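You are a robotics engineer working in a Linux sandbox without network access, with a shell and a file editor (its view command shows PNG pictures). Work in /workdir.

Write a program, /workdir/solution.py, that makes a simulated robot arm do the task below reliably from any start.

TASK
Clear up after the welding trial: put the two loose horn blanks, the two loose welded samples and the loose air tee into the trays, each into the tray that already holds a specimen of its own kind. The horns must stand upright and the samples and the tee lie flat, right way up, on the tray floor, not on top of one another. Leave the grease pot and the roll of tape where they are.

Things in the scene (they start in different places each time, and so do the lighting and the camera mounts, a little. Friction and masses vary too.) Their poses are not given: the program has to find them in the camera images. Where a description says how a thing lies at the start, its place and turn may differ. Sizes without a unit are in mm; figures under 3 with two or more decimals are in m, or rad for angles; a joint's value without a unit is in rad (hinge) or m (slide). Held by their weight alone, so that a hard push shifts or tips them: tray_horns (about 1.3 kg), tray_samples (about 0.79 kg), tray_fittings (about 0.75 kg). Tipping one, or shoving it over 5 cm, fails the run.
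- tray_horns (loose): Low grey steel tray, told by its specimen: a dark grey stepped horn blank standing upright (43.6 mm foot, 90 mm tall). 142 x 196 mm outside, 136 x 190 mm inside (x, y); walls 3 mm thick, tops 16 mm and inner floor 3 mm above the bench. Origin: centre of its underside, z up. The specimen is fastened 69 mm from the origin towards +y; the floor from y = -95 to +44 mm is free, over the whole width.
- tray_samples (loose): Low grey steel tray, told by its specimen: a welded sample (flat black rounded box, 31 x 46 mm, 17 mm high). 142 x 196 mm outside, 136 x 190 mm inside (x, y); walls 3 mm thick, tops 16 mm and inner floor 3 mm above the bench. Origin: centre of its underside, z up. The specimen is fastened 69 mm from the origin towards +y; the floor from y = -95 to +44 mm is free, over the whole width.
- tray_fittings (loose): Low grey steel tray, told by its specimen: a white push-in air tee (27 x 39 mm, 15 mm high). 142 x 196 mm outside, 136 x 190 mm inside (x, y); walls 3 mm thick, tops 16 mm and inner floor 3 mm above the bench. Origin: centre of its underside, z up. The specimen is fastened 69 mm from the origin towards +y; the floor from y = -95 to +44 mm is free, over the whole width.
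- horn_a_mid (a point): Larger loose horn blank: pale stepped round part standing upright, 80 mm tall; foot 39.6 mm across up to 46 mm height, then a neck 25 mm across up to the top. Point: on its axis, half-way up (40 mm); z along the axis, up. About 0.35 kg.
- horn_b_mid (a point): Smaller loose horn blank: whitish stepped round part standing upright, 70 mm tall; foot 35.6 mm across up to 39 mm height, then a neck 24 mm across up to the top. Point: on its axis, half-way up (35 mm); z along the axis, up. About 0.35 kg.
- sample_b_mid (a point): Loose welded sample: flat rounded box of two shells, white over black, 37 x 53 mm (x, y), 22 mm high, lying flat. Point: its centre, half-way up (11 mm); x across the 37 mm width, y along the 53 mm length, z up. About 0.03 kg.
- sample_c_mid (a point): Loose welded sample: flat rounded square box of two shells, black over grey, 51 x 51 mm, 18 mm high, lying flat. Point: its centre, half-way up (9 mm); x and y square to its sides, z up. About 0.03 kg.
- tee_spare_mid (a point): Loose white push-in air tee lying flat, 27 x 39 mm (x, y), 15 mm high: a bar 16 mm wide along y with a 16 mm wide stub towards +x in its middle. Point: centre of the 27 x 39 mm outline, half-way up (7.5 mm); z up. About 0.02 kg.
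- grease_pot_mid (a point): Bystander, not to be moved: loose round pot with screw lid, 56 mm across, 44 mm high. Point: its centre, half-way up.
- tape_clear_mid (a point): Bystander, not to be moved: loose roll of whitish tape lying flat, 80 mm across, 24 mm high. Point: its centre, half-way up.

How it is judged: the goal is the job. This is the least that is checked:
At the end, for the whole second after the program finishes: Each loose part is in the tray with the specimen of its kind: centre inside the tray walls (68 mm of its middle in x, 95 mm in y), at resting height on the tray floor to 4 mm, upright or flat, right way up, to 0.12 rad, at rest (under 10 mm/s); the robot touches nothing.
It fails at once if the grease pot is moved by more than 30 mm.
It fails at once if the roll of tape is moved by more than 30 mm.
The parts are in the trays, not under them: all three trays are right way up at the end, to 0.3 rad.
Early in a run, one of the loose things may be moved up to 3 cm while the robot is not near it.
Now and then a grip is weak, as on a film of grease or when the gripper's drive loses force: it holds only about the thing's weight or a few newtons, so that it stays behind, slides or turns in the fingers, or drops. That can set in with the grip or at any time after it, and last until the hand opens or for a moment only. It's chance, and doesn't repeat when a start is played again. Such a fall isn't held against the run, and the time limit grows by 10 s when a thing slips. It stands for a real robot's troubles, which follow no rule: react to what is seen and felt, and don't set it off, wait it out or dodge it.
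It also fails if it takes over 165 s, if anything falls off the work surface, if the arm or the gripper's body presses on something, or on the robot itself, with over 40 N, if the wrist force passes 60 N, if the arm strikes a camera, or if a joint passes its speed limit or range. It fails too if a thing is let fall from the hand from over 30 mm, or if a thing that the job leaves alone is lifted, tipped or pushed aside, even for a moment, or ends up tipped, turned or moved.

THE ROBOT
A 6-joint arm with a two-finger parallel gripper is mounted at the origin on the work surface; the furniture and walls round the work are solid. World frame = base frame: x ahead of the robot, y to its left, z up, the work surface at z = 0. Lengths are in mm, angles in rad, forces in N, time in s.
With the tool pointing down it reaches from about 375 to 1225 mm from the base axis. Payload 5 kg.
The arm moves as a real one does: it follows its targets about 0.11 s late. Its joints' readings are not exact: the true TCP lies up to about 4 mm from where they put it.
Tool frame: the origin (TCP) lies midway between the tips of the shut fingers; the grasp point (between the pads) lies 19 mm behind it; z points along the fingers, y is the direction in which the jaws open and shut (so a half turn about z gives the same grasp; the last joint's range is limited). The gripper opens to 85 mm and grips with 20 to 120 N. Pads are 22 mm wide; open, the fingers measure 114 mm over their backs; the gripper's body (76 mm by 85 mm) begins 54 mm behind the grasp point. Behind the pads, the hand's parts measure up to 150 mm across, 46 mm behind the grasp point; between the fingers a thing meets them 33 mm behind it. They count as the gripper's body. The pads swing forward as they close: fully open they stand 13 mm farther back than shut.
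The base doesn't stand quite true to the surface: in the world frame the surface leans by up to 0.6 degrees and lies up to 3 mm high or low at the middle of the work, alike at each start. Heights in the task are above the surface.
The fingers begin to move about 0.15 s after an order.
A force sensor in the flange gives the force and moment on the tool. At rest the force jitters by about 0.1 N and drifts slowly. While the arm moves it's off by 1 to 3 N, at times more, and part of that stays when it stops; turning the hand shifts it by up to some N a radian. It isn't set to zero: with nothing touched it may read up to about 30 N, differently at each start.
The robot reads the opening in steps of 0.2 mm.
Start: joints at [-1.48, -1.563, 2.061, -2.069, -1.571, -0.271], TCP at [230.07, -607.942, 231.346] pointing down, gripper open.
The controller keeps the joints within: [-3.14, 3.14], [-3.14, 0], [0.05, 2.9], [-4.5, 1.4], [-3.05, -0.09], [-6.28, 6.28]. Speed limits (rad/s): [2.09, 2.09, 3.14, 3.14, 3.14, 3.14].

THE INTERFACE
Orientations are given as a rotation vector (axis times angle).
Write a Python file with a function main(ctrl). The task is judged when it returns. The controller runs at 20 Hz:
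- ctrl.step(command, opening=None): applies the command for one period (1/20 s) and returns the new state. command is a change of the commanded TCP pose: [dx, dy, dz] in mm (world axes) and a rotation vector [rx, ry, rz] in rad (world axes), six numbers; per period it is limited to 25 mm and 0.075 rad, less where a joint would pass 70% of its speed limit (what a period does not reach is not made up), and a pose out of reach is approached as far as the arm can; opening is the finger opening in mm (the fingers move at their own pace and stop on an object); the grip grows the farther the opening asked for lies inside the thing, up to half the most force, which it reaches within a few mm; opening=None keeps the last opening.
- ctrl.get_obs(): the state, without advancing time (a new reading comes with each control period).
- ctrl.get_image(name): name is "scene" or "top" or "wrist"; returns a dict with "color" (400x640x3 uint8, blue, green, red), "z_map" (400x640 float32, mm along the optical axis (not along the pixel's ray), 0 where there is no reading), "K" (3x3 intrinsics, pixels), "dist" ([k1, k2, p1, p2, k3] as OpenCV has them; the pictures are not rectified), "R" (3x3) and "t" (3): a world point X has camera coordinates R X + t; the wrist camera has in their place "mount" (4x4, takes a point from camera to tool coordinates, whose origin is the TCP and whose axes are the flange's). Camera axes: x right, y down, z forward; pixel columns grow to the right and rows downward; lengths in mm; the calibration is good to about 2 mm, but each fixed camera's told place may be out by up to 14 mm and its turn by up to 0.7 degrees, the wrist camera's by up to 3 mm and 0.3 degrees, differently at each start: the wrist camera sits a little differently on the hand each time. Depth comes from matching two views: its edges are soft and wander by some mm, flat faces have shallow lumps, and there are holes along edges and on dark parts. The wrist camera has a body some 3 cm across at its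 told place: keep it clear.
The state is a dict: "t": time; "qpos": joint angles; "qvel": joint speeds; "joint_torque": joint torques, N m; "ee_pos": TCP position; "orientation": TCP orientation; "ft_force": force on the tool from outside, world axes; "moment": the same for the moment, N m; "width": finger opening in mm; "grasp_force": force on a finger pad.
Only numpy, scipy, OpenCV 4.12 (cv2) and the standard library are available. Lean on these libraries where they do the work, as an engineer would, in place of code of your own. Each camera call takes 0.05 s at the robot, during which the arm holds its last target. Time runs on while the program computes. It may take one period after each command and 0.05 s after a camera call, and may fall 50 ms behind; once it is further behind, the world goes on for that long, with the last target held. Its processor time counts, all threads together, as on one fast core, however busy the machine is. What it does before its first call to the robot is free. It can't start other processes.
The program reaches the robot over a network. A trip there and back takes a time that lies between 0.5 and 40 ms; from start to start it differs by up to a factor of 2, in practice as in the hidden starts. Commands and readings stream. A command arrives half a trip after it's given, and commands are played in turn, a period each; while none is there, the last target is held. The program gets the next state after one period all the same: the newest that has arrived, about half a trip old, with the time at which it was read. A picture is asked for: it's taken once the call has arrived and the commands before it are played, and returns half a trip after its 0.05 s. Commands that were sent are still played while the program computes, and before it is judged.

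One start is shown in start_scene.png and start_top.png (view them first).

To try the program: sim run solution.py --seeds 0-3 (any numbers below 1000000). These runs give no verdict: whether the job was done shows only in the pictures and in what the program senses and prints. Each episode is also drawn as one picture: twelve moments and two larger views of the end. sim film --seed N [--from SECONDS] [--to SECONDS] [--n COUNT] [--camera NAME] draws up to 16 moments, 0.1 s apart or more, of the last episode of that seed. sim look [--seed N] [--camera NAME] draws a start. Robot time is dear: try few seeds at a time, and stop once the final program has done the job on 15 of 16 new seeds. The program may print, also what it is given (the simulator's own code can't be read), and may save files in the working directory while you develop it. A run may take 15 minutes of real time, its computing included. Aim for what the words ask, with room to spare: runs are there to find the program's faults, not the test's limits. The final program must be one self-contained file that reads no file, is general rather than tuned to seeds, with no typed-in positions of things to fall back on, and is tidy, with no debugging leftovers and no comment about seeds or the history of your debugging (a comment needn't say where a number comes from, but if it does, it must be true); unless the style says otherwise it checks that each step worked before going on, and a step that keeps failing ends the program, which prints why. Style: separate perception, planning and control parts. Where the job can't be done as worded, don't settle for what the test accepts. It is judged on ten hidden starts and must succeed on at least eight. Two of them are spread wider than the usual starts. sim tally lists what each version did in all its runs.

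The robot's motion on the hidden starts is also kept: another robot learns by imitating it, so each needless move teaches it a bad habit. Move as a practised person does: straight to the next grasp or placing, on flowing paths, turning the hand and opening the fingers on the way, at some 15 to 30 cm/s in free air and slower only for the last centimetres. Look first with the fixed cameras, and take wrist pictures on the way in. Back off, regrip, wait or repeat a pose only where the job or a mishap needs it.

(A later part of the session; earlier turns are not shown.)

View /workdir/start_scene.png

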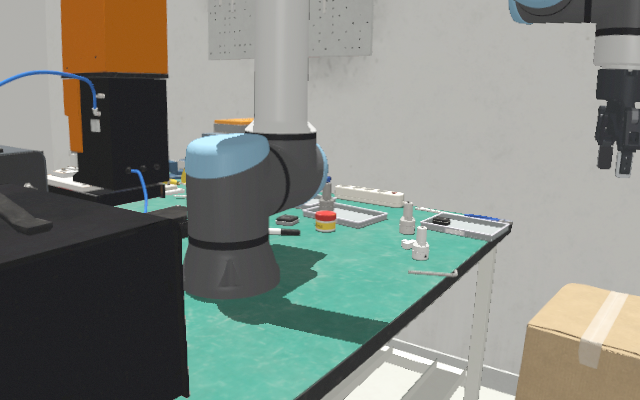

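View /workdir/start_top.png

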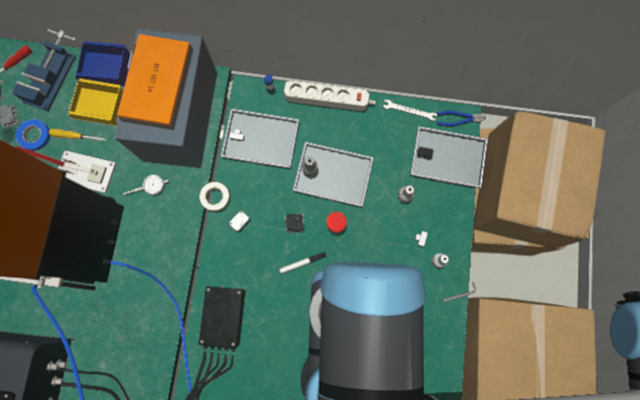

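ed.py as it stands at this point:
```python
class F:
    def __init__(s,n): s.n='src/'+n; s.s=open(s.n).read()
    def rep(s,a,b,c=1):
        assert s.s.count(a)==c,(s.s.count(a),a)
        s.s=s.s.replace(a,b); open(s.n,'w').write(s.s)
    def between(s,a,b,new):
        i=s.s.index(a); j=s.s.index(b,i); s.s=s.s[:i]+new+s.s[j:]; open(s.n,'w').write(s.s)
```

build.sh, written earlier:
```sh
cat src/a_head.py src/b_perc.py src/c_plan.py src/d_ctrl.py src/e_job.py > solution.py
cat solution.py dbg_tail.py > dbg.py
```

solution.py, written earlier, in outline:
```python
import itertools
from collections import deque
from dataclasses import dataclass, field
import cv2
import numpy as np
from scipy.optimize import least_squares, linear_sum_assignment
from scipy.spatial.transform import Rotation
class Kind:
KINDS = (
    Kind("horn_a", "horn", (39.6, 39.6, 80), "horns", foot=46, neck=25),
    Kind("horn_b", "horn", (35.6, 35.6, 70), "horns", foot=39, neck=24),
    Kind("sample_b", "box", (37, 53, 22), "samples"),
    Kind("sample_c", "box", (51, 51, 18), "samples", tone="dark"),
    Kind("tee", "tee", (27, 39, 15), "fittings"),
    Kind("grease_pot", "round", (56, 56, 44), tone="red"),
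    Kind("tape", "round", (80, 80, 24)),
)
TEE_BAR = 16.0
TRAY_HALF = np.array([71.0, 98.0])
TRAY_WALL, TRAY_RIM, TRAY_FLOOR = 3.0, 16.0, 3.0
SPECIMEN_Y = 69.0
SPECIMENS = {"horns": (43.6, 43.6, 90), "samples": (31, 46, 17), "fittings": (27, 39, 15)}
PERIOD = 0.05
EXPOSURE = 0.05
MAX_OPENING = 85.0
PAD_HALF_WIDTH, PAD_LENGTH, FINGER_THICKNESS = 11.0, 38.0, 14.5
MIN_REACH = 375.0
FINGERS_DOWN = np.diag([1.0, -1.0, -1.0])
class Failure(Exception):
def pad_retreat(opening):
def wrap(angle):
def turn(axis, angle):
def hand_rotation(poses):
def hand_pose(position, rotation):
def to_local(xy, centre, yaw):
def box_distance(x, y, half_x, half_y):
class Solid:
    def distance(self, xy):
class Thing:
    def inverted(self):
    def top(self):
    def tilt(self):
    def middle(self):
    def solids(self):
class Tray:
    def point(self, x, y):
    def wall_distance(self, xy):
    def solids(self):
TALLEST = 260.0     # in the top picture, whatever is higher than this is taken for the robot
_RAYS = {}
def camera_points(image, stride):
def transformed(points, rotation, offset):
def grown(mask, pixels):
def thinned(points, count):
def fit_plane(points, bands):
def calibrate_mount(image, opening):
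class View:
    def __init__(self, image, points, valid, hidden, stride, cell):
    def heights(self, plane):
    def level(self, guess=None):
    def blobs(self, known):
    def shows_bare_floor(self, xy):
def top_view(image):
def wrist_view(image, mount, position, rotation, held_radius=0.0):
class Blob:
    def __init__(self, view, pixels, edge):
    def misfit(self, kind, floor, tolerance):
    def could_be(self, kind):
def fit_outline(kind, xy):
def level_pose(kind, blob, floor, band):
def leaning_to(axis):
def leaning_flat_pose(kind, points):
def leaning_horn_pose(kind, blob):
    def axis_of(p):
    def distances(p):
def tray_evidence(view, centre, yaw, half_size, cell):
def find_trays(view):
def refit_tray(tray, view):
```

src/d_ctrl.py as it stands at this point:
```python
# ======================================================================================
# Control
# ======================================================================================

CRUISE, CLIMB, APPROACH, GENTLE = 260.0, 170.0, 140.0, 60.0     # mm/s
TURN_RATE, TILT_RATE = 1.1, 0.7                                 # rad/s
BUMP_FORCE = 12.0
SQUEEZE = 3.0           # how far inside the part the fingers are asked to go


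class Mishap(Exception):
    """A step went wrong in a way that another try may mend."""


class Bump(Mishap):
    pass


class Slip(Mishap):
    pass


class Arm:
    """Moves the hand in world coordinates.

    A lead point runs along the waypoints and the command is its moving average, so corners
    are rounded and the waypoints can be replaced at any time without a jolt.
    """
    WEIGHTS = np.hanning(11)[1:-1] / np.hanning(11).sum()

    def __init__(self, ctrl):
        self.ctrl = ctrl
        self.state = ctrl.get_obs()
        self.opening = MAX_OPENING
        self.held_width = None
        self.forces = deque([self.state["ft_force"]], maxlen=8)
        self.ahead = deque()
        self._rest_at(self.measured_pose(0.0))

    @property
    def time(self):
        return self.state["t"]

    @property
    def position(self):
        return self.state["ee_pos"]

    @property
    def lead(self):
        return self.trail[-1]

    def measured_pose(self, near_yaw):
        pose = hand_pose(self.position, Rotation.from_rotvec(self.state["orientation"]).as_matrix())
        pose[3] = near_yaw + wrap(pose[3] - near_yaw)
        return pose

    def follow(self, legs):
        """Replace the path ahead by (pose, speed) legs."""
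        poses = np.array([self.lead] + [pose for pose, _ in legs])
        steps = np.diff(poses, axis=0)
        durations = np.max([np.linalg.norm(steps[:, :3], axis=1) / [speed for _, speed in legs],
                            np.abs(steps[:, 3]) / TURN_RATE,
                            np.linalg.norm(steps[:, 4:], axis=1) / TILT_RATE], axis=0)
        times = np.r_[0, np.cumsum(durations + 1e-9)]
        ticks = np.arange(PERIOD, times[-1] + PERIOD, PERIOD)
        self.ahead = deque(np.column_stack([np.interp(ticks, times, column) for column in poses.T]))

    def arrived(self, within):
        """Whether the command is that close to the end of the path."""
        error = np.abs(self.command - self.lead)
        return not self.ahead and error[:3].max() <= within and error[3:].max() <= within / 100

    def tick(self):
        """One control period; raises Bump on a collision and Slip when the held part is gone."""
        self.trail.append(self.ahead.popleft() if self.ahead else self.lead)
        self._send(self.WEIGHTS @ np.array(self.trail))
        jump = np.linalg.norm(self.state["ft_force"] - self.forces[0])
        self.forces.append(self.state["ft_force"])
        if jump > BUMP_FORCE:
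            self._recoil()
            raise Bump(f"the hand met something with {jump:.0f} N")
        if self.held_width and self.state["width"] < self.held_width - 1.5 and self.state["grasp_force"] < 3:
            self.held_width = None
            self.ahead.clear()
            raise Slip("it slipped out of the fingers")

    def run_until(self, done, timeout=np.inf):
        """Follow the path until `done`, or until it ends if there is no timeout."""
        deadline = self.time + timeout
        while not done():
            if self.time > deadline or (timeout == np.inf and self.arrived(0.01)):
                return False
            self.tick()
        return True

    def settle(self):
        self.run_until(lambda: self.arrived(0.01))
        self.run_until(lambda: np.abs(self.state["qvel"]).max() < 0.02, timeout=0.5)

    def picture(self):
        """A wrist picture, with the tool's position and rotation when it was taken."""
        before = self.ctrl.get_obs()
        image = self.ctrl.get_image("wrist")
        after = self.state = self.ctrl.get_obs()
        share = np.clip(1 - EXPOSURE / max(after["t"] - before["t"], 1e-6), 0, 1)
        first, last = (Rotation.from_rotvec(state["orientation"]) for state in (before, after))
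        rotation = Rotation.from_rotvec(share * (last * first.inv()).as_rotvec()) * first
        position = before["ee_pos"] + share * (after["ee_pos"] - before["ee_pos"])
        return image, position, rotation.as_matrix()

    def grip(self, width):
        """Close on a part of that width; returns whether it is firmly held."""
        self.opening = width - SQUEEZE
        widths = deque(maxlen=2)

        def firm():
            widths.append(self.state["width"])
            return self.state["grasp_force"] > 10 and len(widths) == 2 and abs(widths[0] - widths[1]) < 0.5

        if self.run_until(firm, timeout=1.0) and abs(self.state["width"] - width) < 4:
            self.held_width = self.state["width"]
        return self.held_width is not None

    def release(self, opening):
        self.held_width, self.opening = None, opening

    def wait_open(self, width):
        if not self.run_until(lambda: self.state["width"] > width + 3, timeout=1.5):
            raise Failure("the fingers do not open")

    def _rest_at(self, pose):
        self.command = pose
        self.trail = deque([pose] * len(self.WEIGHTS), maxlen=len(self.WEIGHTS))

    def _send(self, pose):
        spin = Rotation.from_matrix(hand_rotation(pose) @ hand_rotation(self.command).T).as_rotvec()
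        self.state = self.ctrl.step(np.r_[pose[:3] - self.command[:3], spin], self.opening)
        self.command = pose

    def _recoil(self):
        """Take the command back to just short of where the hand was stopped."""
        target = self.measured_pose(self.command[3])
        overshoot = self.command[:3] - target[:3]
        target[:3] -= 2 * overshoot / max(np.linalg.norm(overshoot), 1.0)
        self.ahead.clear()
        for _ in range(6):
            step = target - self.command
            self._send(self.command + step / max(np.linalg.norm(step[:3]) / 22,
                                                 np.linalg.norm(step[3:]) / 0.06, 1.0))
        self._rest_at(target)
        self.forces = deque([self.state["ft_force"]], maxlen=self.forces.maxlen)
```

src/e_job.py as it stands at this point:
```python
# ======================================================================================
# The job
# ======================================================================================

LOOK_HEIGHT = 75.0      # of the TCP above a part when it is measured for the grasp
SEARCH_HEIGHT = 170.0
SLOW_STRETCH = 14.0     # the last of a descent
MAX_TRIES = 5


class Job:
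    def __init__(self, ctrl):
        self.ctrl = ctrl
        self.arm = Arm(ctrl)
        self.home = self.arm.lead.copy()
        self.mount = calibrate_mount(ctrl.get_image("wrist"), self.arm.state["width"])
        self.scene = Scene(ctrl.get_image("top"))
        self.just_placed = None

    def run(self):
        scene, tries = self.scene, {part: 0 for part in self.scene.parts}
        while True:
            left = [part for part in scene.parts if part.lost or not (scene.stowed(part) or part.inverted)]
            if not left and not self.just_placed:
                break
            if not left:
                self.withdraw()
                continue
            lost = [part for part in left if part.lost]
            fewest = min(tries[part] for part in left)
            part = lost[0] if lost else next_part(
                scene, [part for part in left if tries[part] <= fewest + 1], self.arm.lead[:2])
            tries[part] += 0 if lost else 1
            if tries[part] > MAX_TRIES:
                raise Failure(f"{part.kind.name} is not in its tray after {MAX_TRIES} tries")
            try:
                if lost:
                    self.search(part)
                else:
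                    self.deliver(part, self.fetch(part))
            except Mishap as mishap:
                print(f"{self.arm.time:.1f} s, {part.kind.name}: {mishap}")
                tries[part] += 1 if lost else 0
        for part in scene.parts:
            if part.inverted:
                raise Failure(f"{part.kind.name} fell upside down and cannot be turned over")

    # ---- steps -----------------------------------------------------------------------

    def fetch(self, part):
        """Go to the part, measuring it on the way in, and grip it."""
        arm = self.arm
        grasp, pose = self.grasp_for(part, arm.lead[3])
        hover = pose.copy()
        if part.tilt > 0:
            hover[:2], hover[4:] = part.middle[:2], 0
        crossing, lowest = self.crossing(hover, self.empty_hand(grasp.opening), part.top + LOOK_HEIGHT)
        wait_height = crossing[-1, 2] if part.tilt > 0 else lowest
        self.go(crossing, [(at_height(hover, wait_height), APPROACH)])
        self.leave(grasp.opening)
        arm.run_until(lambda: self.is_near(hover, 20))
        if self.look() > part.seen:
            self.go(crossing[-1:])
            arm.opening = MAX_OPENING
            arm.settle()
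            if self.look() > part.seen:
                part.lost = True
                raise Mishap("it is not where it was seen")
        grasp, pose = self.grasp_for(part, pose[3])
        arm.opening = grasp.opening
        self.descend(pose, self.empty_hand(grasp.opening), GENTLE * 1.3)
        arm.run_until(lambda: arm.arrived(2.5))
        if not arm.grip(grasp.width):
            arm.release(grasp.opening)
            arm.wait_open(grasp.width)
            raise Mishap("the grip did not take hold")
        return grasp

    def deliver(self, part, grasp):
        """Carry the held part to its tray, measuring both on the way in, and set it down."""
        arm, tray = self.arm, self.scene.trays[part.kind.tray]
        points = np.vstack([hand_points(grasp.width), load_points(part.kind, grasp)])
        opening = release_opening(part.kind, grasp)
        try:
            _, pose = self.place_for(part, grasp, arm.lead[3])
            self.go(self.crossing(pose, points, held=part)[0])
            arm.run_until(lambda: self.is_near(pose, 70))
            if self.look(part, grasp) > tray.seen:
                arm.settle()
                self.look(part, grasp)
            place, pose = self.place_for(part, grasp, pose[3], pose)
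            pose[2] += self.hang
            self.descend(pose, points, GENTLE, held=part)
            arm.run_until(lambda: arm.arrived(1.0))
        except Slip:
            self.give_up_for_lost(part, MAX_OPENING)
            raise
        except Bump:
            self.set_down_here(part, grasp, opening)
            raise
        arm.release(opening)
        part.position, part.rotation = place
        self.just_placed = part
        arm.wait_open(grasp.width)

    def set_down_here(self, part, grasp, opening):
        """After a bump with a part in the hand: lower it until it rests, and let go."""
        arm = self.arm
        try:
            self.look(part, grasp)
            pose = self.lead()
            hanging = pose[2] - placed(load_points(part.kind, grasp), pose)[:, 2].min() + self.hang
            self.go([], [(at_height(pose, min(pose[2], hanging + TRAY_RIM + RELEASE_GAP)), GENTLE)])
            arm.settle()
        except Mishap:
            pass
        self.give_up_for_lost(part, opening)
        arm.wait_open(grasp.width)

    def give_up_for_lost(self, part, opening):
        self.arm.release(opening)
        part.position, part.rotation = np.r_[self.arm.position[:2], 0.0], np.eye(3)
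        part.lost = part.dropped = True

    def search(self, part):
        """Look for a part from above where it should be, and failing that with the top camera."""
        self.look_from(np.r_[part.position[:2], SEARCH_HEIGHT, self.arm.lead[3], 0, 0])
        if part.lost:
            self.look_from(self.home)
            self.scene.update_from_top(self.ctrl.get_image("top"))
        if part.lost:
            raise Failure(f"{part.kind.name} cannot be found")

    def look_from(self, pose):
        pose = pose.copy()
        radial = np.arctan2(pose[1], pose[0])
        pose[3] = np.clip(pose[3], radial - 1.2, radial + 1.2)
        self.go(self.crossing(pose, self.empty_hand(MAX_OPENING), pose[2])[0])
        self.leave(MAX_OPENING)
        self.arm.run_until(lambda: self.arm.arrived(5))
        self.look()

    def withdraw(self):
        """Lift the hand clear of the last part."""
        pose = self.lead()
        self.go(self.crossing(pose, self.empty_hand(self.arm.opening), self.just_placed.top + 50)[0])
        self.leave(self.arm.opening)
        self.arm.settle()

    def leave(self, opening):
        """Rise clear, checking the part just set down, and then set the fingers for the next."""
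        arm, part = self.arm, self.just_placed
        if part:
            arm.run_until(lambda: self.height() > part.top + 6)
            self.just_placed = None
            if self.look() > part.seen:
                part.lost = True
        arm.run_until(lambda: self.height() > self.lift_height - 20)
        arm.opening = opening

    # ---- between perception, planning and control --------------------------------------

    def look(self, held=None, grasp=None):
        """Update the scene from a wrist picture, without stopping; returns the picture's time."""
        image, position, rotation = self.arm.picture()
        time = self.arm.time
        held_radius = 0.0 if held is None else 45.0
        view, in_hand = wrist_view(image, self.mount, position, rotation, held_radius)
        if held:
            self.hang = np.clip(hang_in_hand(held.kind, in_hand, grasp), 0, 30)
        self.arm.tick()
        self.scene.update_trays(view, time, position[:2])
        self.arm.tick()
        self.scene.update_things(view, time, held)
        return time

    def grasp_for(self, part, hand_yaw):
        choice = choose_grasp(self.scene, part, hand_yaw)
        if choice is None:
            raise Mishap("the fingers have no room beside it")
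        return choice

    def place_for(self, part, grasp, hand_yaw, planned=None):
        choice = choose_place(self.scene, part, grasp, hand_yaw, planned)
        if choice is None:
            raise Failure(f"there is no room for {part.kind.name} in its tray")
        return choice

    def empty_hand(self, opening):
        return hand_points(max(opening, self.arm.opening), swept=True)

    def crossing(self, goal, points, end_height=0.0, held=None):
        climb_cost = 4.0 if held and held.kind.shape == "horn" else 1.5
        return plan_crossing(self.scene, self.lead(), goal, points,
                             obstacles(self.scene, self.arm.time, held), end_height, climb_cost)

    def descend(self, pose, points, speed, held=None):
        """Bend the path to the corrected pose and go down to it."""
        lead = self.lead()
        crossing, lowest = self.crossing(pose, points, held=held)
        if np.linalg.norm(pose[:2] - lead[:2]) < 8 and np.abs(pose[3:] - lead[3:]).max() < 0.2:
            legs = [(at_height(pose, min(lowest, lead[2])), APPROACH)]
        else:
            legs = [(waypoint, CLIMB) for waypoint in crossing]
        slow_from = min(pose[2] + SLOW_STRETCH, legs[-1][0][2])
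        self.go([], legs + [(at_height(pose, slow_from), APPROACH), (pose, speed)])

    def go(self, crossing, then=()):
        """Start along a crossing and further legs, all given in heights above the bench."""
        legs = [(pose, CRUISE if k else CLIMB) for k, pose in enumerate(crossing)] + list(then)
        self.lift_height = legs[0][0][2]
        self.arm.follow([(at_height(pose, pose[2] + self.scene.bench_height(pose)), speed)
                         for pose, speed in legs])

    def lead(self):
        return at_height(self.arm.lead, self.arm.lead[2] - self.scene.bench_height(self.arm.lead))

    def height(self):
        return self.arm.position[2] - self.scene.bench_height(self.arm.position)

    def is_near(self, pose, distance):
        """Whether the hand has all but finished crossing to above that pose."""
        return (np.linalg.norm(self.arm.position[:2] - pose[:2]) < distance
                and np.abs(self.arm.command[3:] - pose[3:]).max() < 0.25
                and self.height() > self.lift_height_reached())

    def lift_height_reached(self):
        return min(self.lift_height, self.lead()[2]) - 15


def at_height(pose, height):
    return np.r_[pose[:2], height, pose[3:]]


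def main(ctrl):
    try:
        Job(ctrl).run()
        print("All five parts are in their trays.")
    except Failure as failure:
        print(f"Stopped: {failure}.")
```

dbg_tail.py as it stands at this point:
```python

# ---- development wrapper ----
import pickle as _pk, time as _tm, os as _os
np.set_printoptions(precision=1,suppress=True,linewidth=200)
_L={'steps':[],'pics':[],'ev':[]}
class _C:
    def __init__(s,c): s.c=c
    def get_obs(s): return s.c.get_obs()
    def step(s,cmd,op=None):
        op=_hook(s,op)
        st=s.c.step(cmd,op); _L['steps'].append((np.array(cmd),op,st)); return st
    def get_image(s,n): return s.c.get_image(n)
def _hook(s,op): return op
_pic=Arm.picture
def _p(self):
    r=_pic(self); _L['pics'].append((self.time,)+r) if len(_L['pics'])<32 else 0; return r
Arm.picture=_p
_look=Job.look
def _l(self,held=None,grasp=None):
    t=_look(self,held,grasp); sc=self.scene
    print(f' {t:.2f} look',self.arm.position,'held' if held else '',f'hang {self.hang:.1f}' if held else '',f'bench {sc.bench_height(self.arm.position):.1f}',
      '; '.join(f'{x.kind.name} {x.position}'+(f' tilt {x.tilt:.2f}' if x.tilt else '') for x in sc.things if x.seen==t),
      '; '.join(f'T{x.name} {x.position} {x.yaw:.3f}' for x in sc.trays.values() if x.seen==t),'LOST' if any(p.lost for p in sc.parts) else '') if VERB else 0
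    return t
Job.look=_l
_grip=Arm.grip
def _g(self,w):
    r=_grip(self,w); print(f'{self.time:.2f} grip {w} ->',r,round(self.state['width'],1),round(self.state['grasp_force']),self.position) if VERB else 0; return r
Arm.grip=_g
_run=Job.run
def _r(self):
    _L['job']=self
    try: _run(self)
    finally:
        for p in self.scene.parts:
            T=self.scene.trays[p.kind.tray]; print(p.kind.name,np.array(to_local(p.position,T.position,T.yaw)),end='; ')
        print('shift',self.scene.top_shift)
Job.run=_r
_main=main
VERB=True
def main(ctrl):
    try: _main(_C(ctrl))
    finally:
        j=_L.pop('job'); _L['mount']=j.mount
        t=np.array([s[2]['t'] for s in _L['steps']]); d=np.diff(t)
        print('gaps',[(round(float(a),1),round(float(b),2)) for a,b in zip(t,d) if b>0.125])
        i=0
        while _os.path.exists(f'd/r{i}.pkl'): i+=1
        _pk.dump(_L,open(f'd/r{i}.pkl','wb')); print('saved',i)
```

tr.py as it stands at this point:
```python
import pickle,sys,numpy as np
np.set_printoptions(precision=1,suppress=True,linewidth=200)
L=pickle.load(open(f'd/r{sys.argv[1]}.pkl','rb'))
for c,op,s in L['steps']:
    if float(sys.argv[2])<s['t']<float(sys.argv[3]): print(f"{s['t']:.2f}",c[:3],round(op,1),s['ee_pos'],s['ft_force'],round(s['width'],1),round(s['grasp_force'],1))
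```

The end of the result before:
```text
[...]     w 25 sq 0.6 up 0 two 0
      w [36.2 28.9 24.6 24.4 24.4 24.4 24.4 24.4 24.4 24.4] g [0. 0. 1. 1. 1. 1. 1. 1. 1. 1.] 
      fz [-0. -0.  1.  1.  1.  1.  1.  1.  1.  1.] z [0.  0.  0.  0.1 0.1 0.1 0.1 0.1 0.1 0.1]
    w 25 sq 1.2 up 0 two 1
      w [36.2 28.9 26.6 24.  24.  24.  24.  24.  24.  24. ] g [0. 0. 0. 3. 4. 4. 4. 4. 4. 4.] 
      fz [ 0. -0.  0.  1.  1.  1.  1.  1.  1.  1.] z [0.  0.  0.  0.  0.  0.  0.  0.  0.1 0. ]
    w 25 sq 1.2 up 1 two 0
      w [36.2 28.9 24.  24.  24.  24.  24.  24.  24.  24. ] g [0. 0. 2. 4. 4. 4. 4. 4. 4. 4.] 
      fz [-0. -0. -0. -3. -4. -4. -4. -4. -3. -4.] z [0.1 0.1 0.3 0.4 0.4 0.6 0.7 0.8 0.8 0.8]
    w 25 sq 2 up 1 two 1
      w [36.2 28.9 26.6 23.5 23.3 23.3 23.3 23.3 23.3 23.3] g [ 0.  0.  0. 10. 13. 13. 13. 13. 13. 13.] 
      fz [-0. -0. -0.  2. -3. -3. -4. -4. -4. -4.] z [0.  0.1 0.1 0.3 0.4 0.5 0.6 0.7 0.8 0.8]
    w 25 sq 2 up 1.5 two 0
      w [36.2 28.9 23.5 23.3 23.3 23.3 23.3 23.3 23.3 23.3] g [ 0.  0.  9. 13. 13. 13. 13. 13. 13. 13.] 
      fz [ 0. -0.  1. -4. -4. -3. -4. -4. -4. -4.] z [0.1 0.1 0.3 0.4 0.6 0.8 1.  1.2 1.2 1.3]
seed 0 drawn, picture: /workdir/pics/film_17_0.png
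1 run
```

```bash
cd /workdir; python3 - <<'E'
from ed import F
f=F('d_ctrl.py')
f.rep('''SQUEEZE = 3.0           # how far inside the part the fingers are asked to go
''','''FIRM_GRIP, SLACK_GRIP = 12.0, 4.0                               # N on a pad
''')
f.rep('''        self.forces = deque([self.state["ft_force"]], maxlen=8)
''','''        self.free_force = np.array(self.state["ft_force"])
''')
f.between('        jump = np.linalg','    def run_until','''        self._watch_force()
        if self.held_width:
            self._watch_grip()

''')
f.between('    def grip(','    def release','''    def grip(self, width, squeeze):
        """Close gently on a part of that width; returns whether it is firmly held.

        The pads swing forward as they bite, so the hand gives way by a millimetre meanwhile.
        """
        self.follow([(self.lead + [0, 0, 1, 0, 0, 0], 10.0)])
        for extra, timeout in ((0.0, 0.2 + (self.state["width"] - width) / 120), (1.0, 0.25), (2.5, 0.25)):
            self.opening = self.grip_opening = width - squeeze - extra
            if self.run_until(lambda: self.state["grasp_force"] > FIRM_GRIP, timeout):
                if abs(self.state["width"] - width) < 4:
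                    self.held_width = self.state["width"]
                break
        return self.held_width is not None

''')
f.rep('''        self.held_width = None
        self.free''','''        self.held_width = self.grip_opening = None
        self.free''')
f.rep('''    def _recoil(self):''','''    def _watch_force(self):
        contact = self.state["ft_force"] - self.free_force
        self.free_force += 0.15 * np.clip(contact, -3, 3)
        push = self.command[:3] - self.position
        if -contact @ push / max(np.linalg.norm(push), 0.5) > BUMP_FORCE:
            self._recoil()
            raise Bump(f"the hand met something with {np.linalg.norm(contact):.0f} N")

    def _watch_grip(self):
        """When the grip goes slack, close further: the fingers then tell if the part is still there."""
        slack = self.state["grasp_force"] < SLACK_GRIP
        if slack and self.state["width"] < self.held_width - 5:
            self.held_width = None
            self.ahead.clear()
            raise Slip("it slipped out of the fingers")
        if slack:
            self.opening = self.held_width - 9
        elif self.state["grasp_force"] > 3 * FIRM_GRIP:
            self.opening = min(self.grip_opening, self.state["width"])

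    def _recoil(self):''')
f.rep('''        self.forces = deque([self.state["ft_force"]], maxlen=self.forces.maxlen)
''','')
f=F('e_job.py')
f.between('        arm.run_until(lambda: arm.arrived(2.5))','    def deliver','''        arm.run_until(lambda: arm.arrived(2.5))
        for _ in range(2):
            if arm.grip(grasp.width, SQUEEZE[part.kind.shape]):
                return grasp
            arm.release(grasp.opening)
            arm.wait_open(grasp.width)
            self.go([], [(pose, GENTLE)])
            arm.settle()
        raise Mishap("the grip did not take hold")

''')
f.rep('''MAX_TRIES = 5
''','''SQUEEZE = {"horn": 2.6, "box": 0.9, "tee": 1.0}     # opening asked for, inside the part
MAX_TRIES = 5
''')
E
sed -i 's/def _g(self,w):/def _g(self,w,q):/; s/_grip(self,w)/_grip(self,w,q)/' dbg_tail.py; sh build.sh; sim run dbg.py --seeds 0
```

```text
seed 0: ran (28.42 s, 0.12 s of it while the program computed)
  peaks (forces smoothed over 0.04 s; joint_speed as a share of its limit): {'wrist_N': 6.11, 'joint_speed': 0.31}
  printed:
     2.04 look [ 344.1 -274.5   82.7]   bench 4.0 sample_b [ 341.8 -276.8    0. ]; tee [ 441.9 -261.7    0. ]  
    3.14 grip 37 -> True 36.6 25 [ 341.8 -276.9    8.3]
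     5.10 look [653.9 -39.3  42.5] held hang 0.5 bench 4.5  Tsamples [645.4   7.5] 0.045; Tfittings [ 635.9 -239.1] -0.102 
     6.61 look [657.8 -36.9  50.4]   bench 4.5  Tsamples [645.9   7.8] 0.045 
     7.97 look [ 441.6 -261.6   82.5]   bench 4.7 tee [ 443.4 -262.     0. ]  LOST
    9.02 grip 39 -> True 38.4 19 [ 440.4 -264.6    8.7]
     10.08 look [ 598.5 -266.3   42.4] held hang 0.8 bench 5.7  Tfittings [ 636.  -241.2] -0.102 LOST
     11.45 look [ 633.4 -253.3   46.5]   bench 7.1 tee [ 633.3 -265.4    3. ] Tfittings [ 635.1 -240.8] -0.102 LOST
     12.66 look [677.2 -18.6 172.6]   bench 5.0 horn_a [467.2  45.4   0. ]; sample_b [676.4 -14.9   3. ] Tsamples [644.7   8.2] 0.042 
     13.92 look [496.7 -97.   86. ]   bench 3.9 horn_a [466.   43.6   0. ]; sample_c [495.7 -97.4   0. ] Tsamples [643.3   7.5] 0.044; Tfittings [ 634.1 -239.6] -0.100 
    15.02 grip 51 -> True 50.6 24 [495.8 -97.4   6.2]
     15.88 look [584.  -38.6  46.3] held hang 0.5 bench 3.9  Tsamples [644.7   7.7] 0.047 
     17.39 look [599. -12.  53.]   bench 5.2 sample_b [676.3 -15.1   3. ]; sample_c [614.6 -17.2   3. ] Tsamples [644.2   8.4] 0.044 
     18.21 look [469.8  42.1 145.1]   bench 2.9 horn_a [464.8  46.8   0. ]; horn_b [468.6 201.4   0. ]; grease_pot [404.8 248.1   0. ]  
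    19.41 grip 25 -> True 22.9 22 [464.9  46.7  53.5]
     20.77 look [616.7 226.9  86.5] held hang 0.9 bench 2.6  Thorns [606.3 292.4] -0.098 
     22.38 look [608.6 242.6 108.3]   bench 2.4 horn_a [632.6 249.2   3. ] Thorns [605.  291.5] -0.100 
     23.09 look [472.7 202.6 134.9]   bench 1.5 horn_b [470.5 205.2   0. ]; tape [468.1 402.    0. ] Thorns [603.9 291. ] -0.100 
    24.29 grip 24 -> True 21.8 15 [470.5 205.2  45.2]
     25.20 look [537.  237.9  89.8] held hang 0.9 bench 1.8 tape [468.8 402.1   0. ] Thorns [604.2 291.5] -0.098 
     26.72 look [570.6 254.6 105.6]   bench 3.5 horn_a [631.5 249.6   3. ]; horn_b [570.1 254.9   3. ] Thorns [604.9 291.6] -0.098 
    horn_a [ 30.6 -39.2]; horn_b [-31.1 -39.8]; sample_b [ 31.  -24.9]; sample_c [-30.7 -24.3]; tee [  1.8 -25.7]; shift [-3.6 -0.6]
    All five parts are in their trays.
    gaps []
    saved 1
seed 0 drawn, picture: /workdir/pics/film_18_0.png
1 run
```

View /workdir/pics/film_18_0.png

```bash
cd /workdir; cat > pl.py <<'E'
import pickle,sys,numpy as np,cv2
L=pickle.load(open(f'd/r{sys.argv[1]}.pkl','rb'))
S=[s[2] for s in L['steps']];t=np.array([s['t'] for s in S]);P=np.array([s['ee_pos'] for s in S])
v=np.linalg.norm(np.diff(P,axis=0),axis=1)/np.diff(t)
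im=np.full((1100,1800,3),255,np.uint8);X=(t/t[-1]*1780+10)
def pl(x,y,c):cv2.polylines(im,[np.c_[x,y].astype(np.int32)],False,c,1,cv2.LINE_AA)
pl(X[1:],320-v,(200,0,0));pl(X,600-P[:,2],(0,0,200));pl(X,600-np.array([s['width'] for s in S]),(0,150,0));pl(X,600-np.array([s['grasp_force'] for s in S]),(0,0,0))
for k in range(int(t[-1])+1): cv2.putText(im,str(k),(int(k/t[-1]*1780+10),340),0,.4,(0,0,0))
pl(450-P[:,1]*.9,1100-(P[:,0]-200)*.9,(0,0,0)); d=np.r_[0,np.cumsum(np.linalg.norm(np.diff(P[:,:2],axis=0),axis=1))]; pl(1000+d/d[-1]*790,1000-P[:,2]*790/d[-1]*2,(0,0,200))
cv2.imwrite('m.png',im)
out=[cv2.resize(p[1]['color'],None,fx=.7,fy=.7) for p in L['pics']][:24]
while len(out)%4: out.append(out[0]*0)
for o,p in zip(out,L['pics']): cv2.putText(o,f'{p[0]:.2f}',(5,20),0,.6,(0,255,255),2)
cv2.imwrite('m2.png',np.vstack([np.hstack(out[i:i+4]) for i in range(0,len(out),4)]))
E
python3 pl.py 1
```

View /workdir/m.png

View /workdir/m2.png

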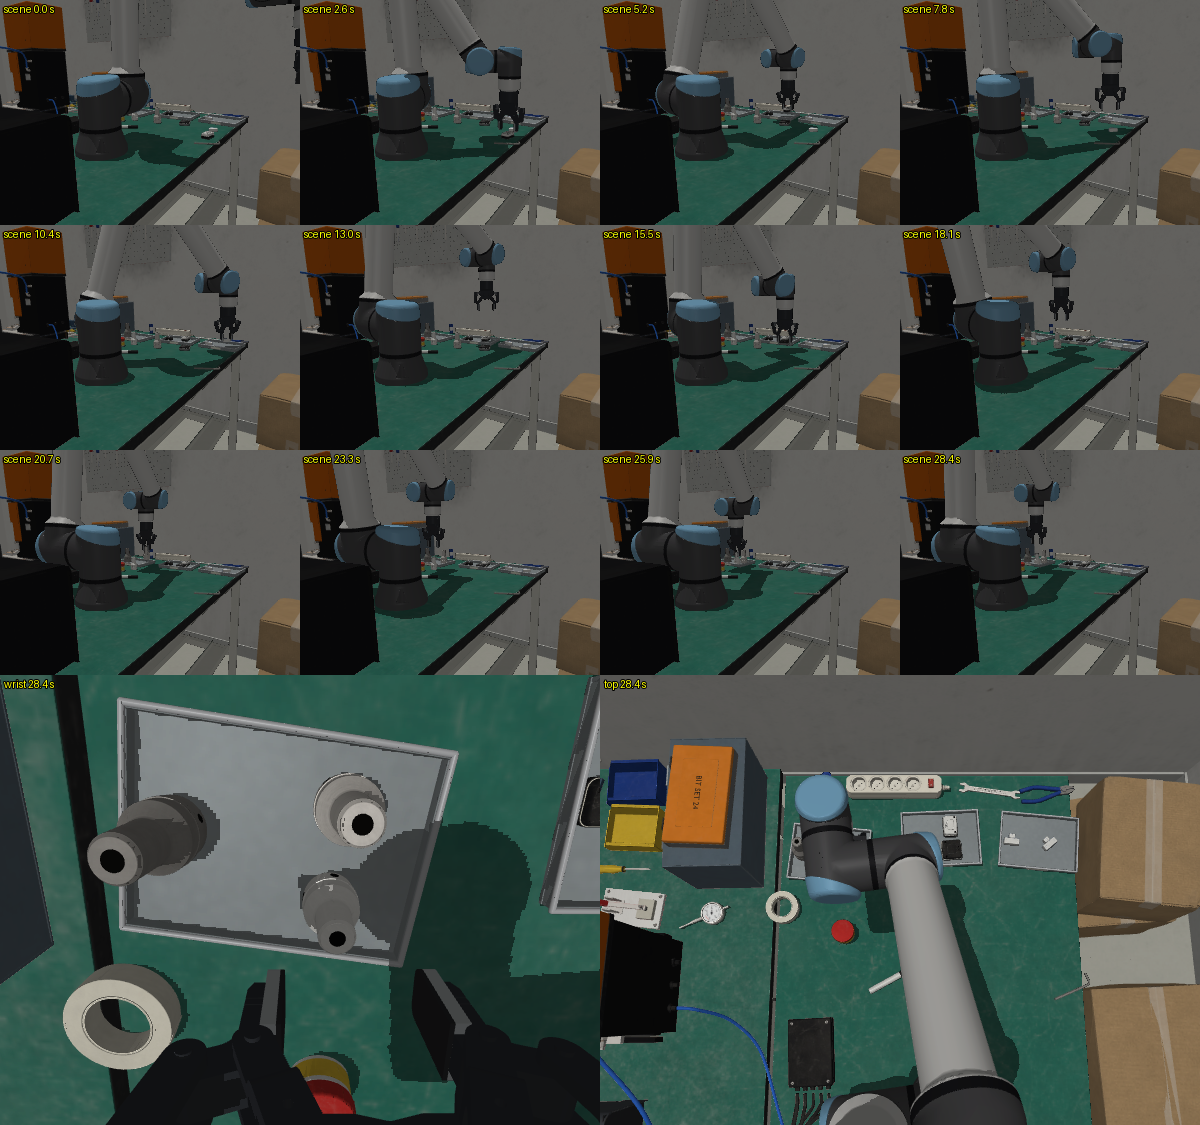

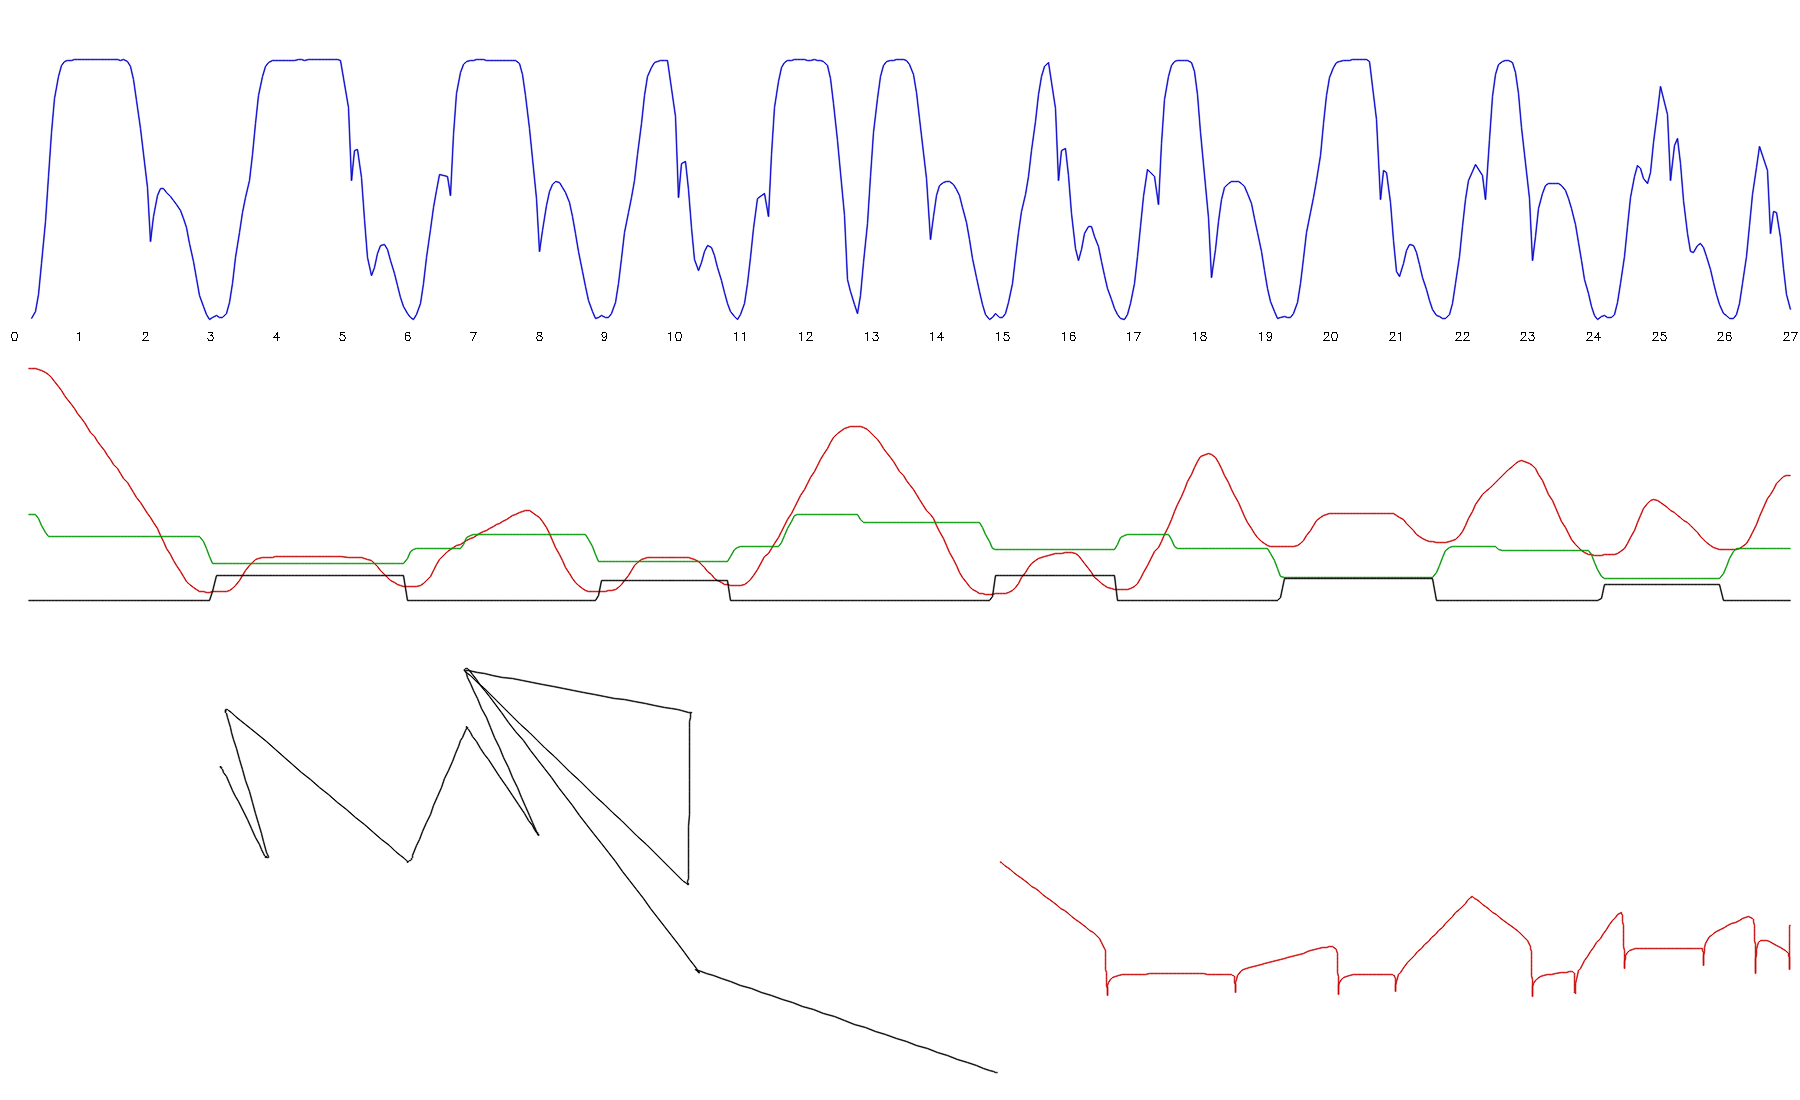

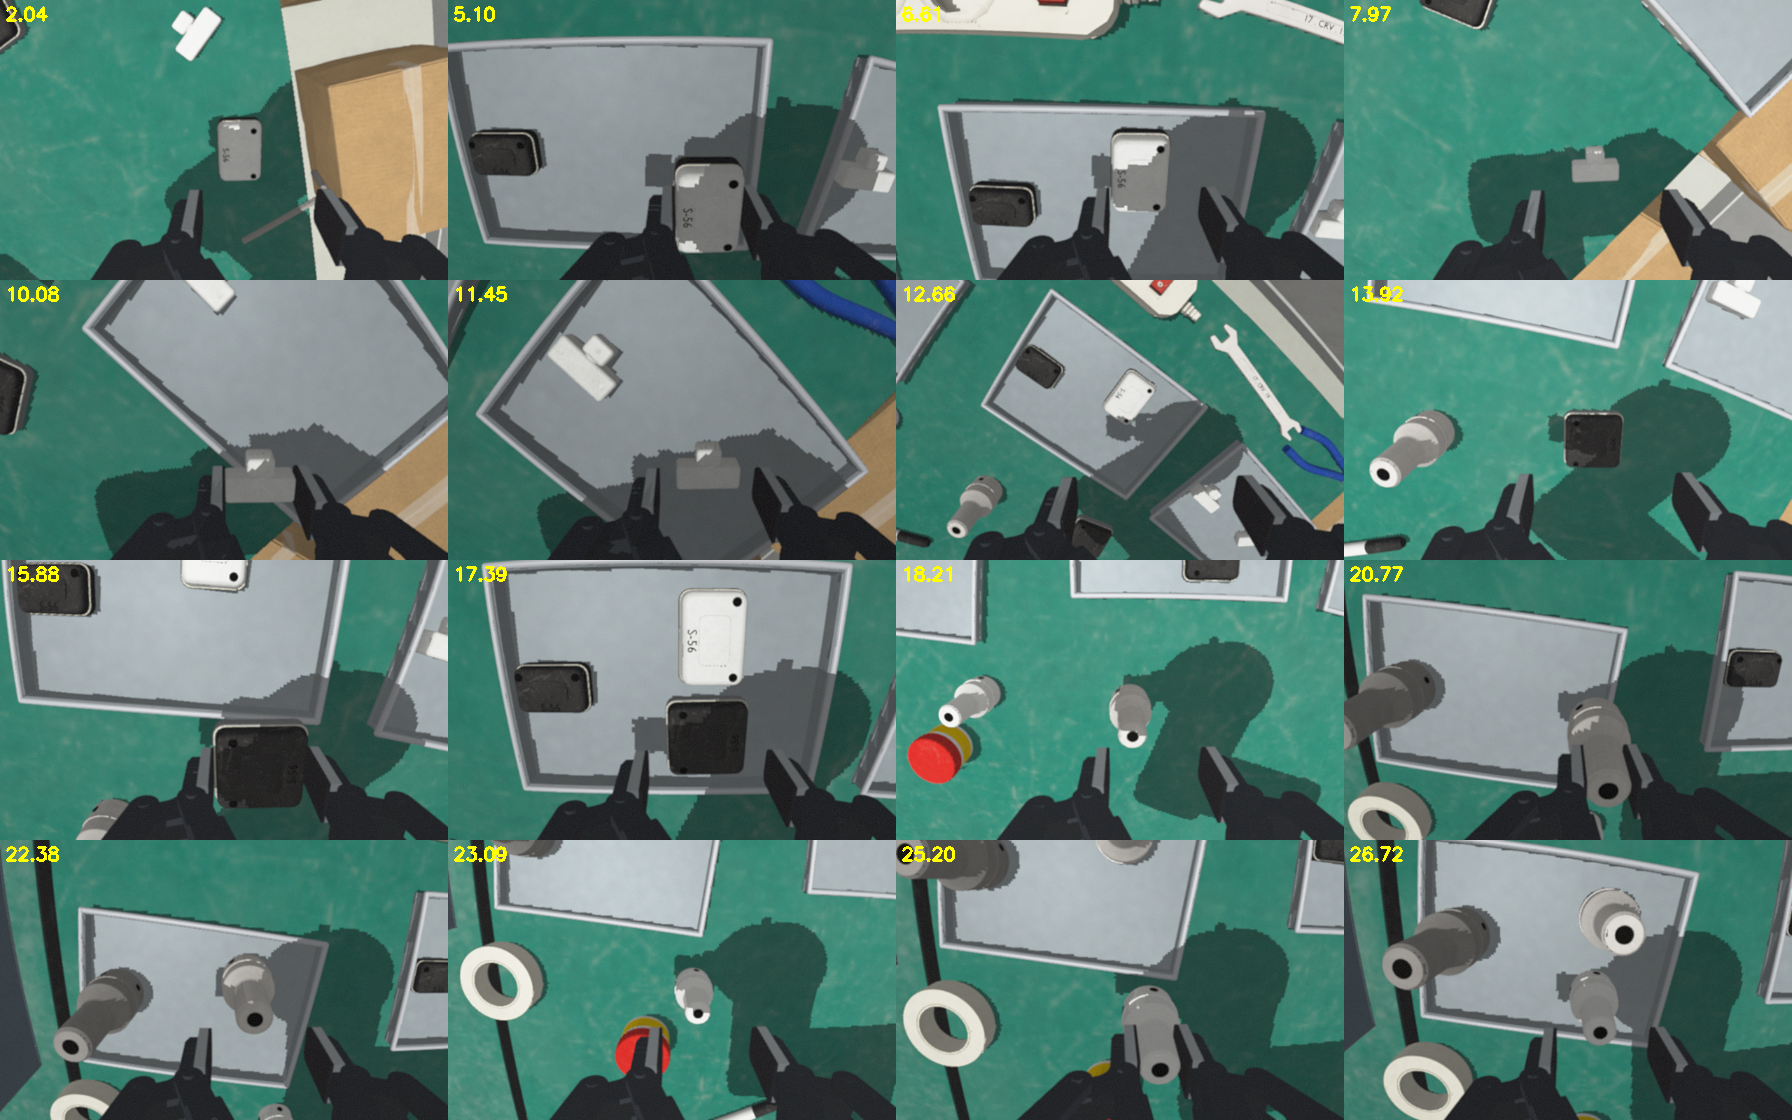

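```bash
cd /workdir; cat > t3.py <<'E'
import pickle,sys
from solution import *
np.set_printoptions(precision=1,suppress=True,linewidth=200)
L=pickle.load(open(f'd/r{sys.argv[1]}.pkl','rb'))
out=[]
for t,im,p,R in L['pics']:
    if not any(abs(t-float(a))<.03 for a in sys.argv[2:]): continue
    v,_=wrist_view(im,L['mount'],p,R); v.level(np.zeros(3))
    print(t,p,[(x.centre,round(x.breadth),round(x.length),round(float(x.top),1),x.tone,bool(x.whole)) for x in v.blobs([]) if len(x.points)>80])
    h=cv2.applyColorMap(np.clip((v.points[...,2]+5)*255/60,0,255).astype(np.uint8),cv2.COLORMAP_TURBO);h[~v.valid]=0;h[v.hidden]=255;h[v.mat&v.valid]//=2
    out.append(np.hstack([im['color'],cv2.resize(h,None,fx=2,fy=2,interpolation=0)]))
cv2.imwrite('m.png',np.vstack(out))
E
python3 t3.py 1 6.61 11.45 17.39 26.72
```

View /workdir/m.png

```text
6.6083 [670.4 -23.7  41.4] [(array([596. , 102.6]), 5, 23, 17.9, 'pale', True), (array([652.9,  80.9]), 53, 76, 19.8, 'dark', True), (array([ 645.4, -159.7]), 29, 37, 18.4, 'pale', False), (array([678.1, -15.8]), 36, 50, 26.0, 'pale', False), (array([660.8, -88. ]), 4, 10, 17.9, 'pale', False), (array([676.8, -87.6]), 4, 10, 18.2, 'pale', True), (array([ 691.8, -148.8]), 5, 16, 18.0, 'pale', True), (array([702.9,  10.6]), 37, 199, 18.3, 'pale', True), (array([763.6,  59.6]), 18, 110, 42.2, 'pale', False)]
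11.45 [ 631.2 -263.7   32.7] [(array([ 567.3, -215. ]), 4, 12, 17.8, 'pale', True), (array([ 620.4, -173.9]), 70, 104, 18.4, 'pale', False), (array([622.4, -87.3]), 12, 24, 18.1, 'pale', False), (array([ 634. , -265.8]), 28, 41, 18.5, 'pale', True), (array([ 690.4, -342.3]), 6, 11, 17.8, 'pale', True), (array([ 704.2, -255.2]), 7, 125, 18.3, 'pale', False), (array([ 753.5, -262.8]), 12, 68, 11.2, 'other', False)]
17.3917 [609.4 -16.4  36.9] [(array([571.3,  71. ]), 5, 46, 17.9, 'pale', True), (array([ 582.3, -137.4]), 10, 21, 17.7, 'pale', False), (array([575.8, -38.3]), 6, 45, 17.9, 'pale', False), (array([574.5,   6.3]), 4, 15, 18.1, 'pale', False), (array([648.3,  81.8]), 55, 134, 19.8, 'dark', False), (array([615.1, -17.2]), 48, 50, 22.0, 'dark', True), (array([664. , -86.9]), 50, 134, 18.2, 'pale', False), (array([ 624.4, -140.7]), 4, 10, 18.0, 'pale', False), (array([677.1, -14.4]), 35, 51, 26.0, 'pale', True), (array([712.5,  25.1]), 3, 18, 18.2, 'pale', False), (array([714.4, -18.7]), 3, 14, 18.5, 'pale', False)]
26.7167 [570.4 254.6  86.7] [(array([470.5, 407.1]), 67, 77, 24.3, 'pale', False), (array([526.7, 215.2]), 4, 18, 17.7, 'pale', False), (array([536.2, 309.4]), 5, 22, 17.9, 'pale', True), (array([538.3, 332.3]), 4, 16, 17.9, 'pale', True), (array([540.2, 351.4]), 5, 18, 18.1, 'pale', True), (array([552.7, 381.7]), 22, 30, 17.9, 'pale', True), (array([573.5, 256.2]), 26, 32, 73.2, 'pale', True), (array([610.6,  96.9]), 26, 84, 17.9, 'pale', False), (array([612.8, 193.2]), 6, 58, 18.1, 'pale', True), (array([614.9, 354.8]), 33, 40, 93.3, 'dark', True), (array([634.6, 252.6]), 30, 37, 83.4, 'pale', True), (array([643.8, 385.3]), 6, 36, 18.1, 'pale', True), (array([672.3, 265. ]), 22, 162, 18.3, 'pale', False), (array([674.9, 383.5]), 9, 14, 17.9, 'pale', False)]
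```

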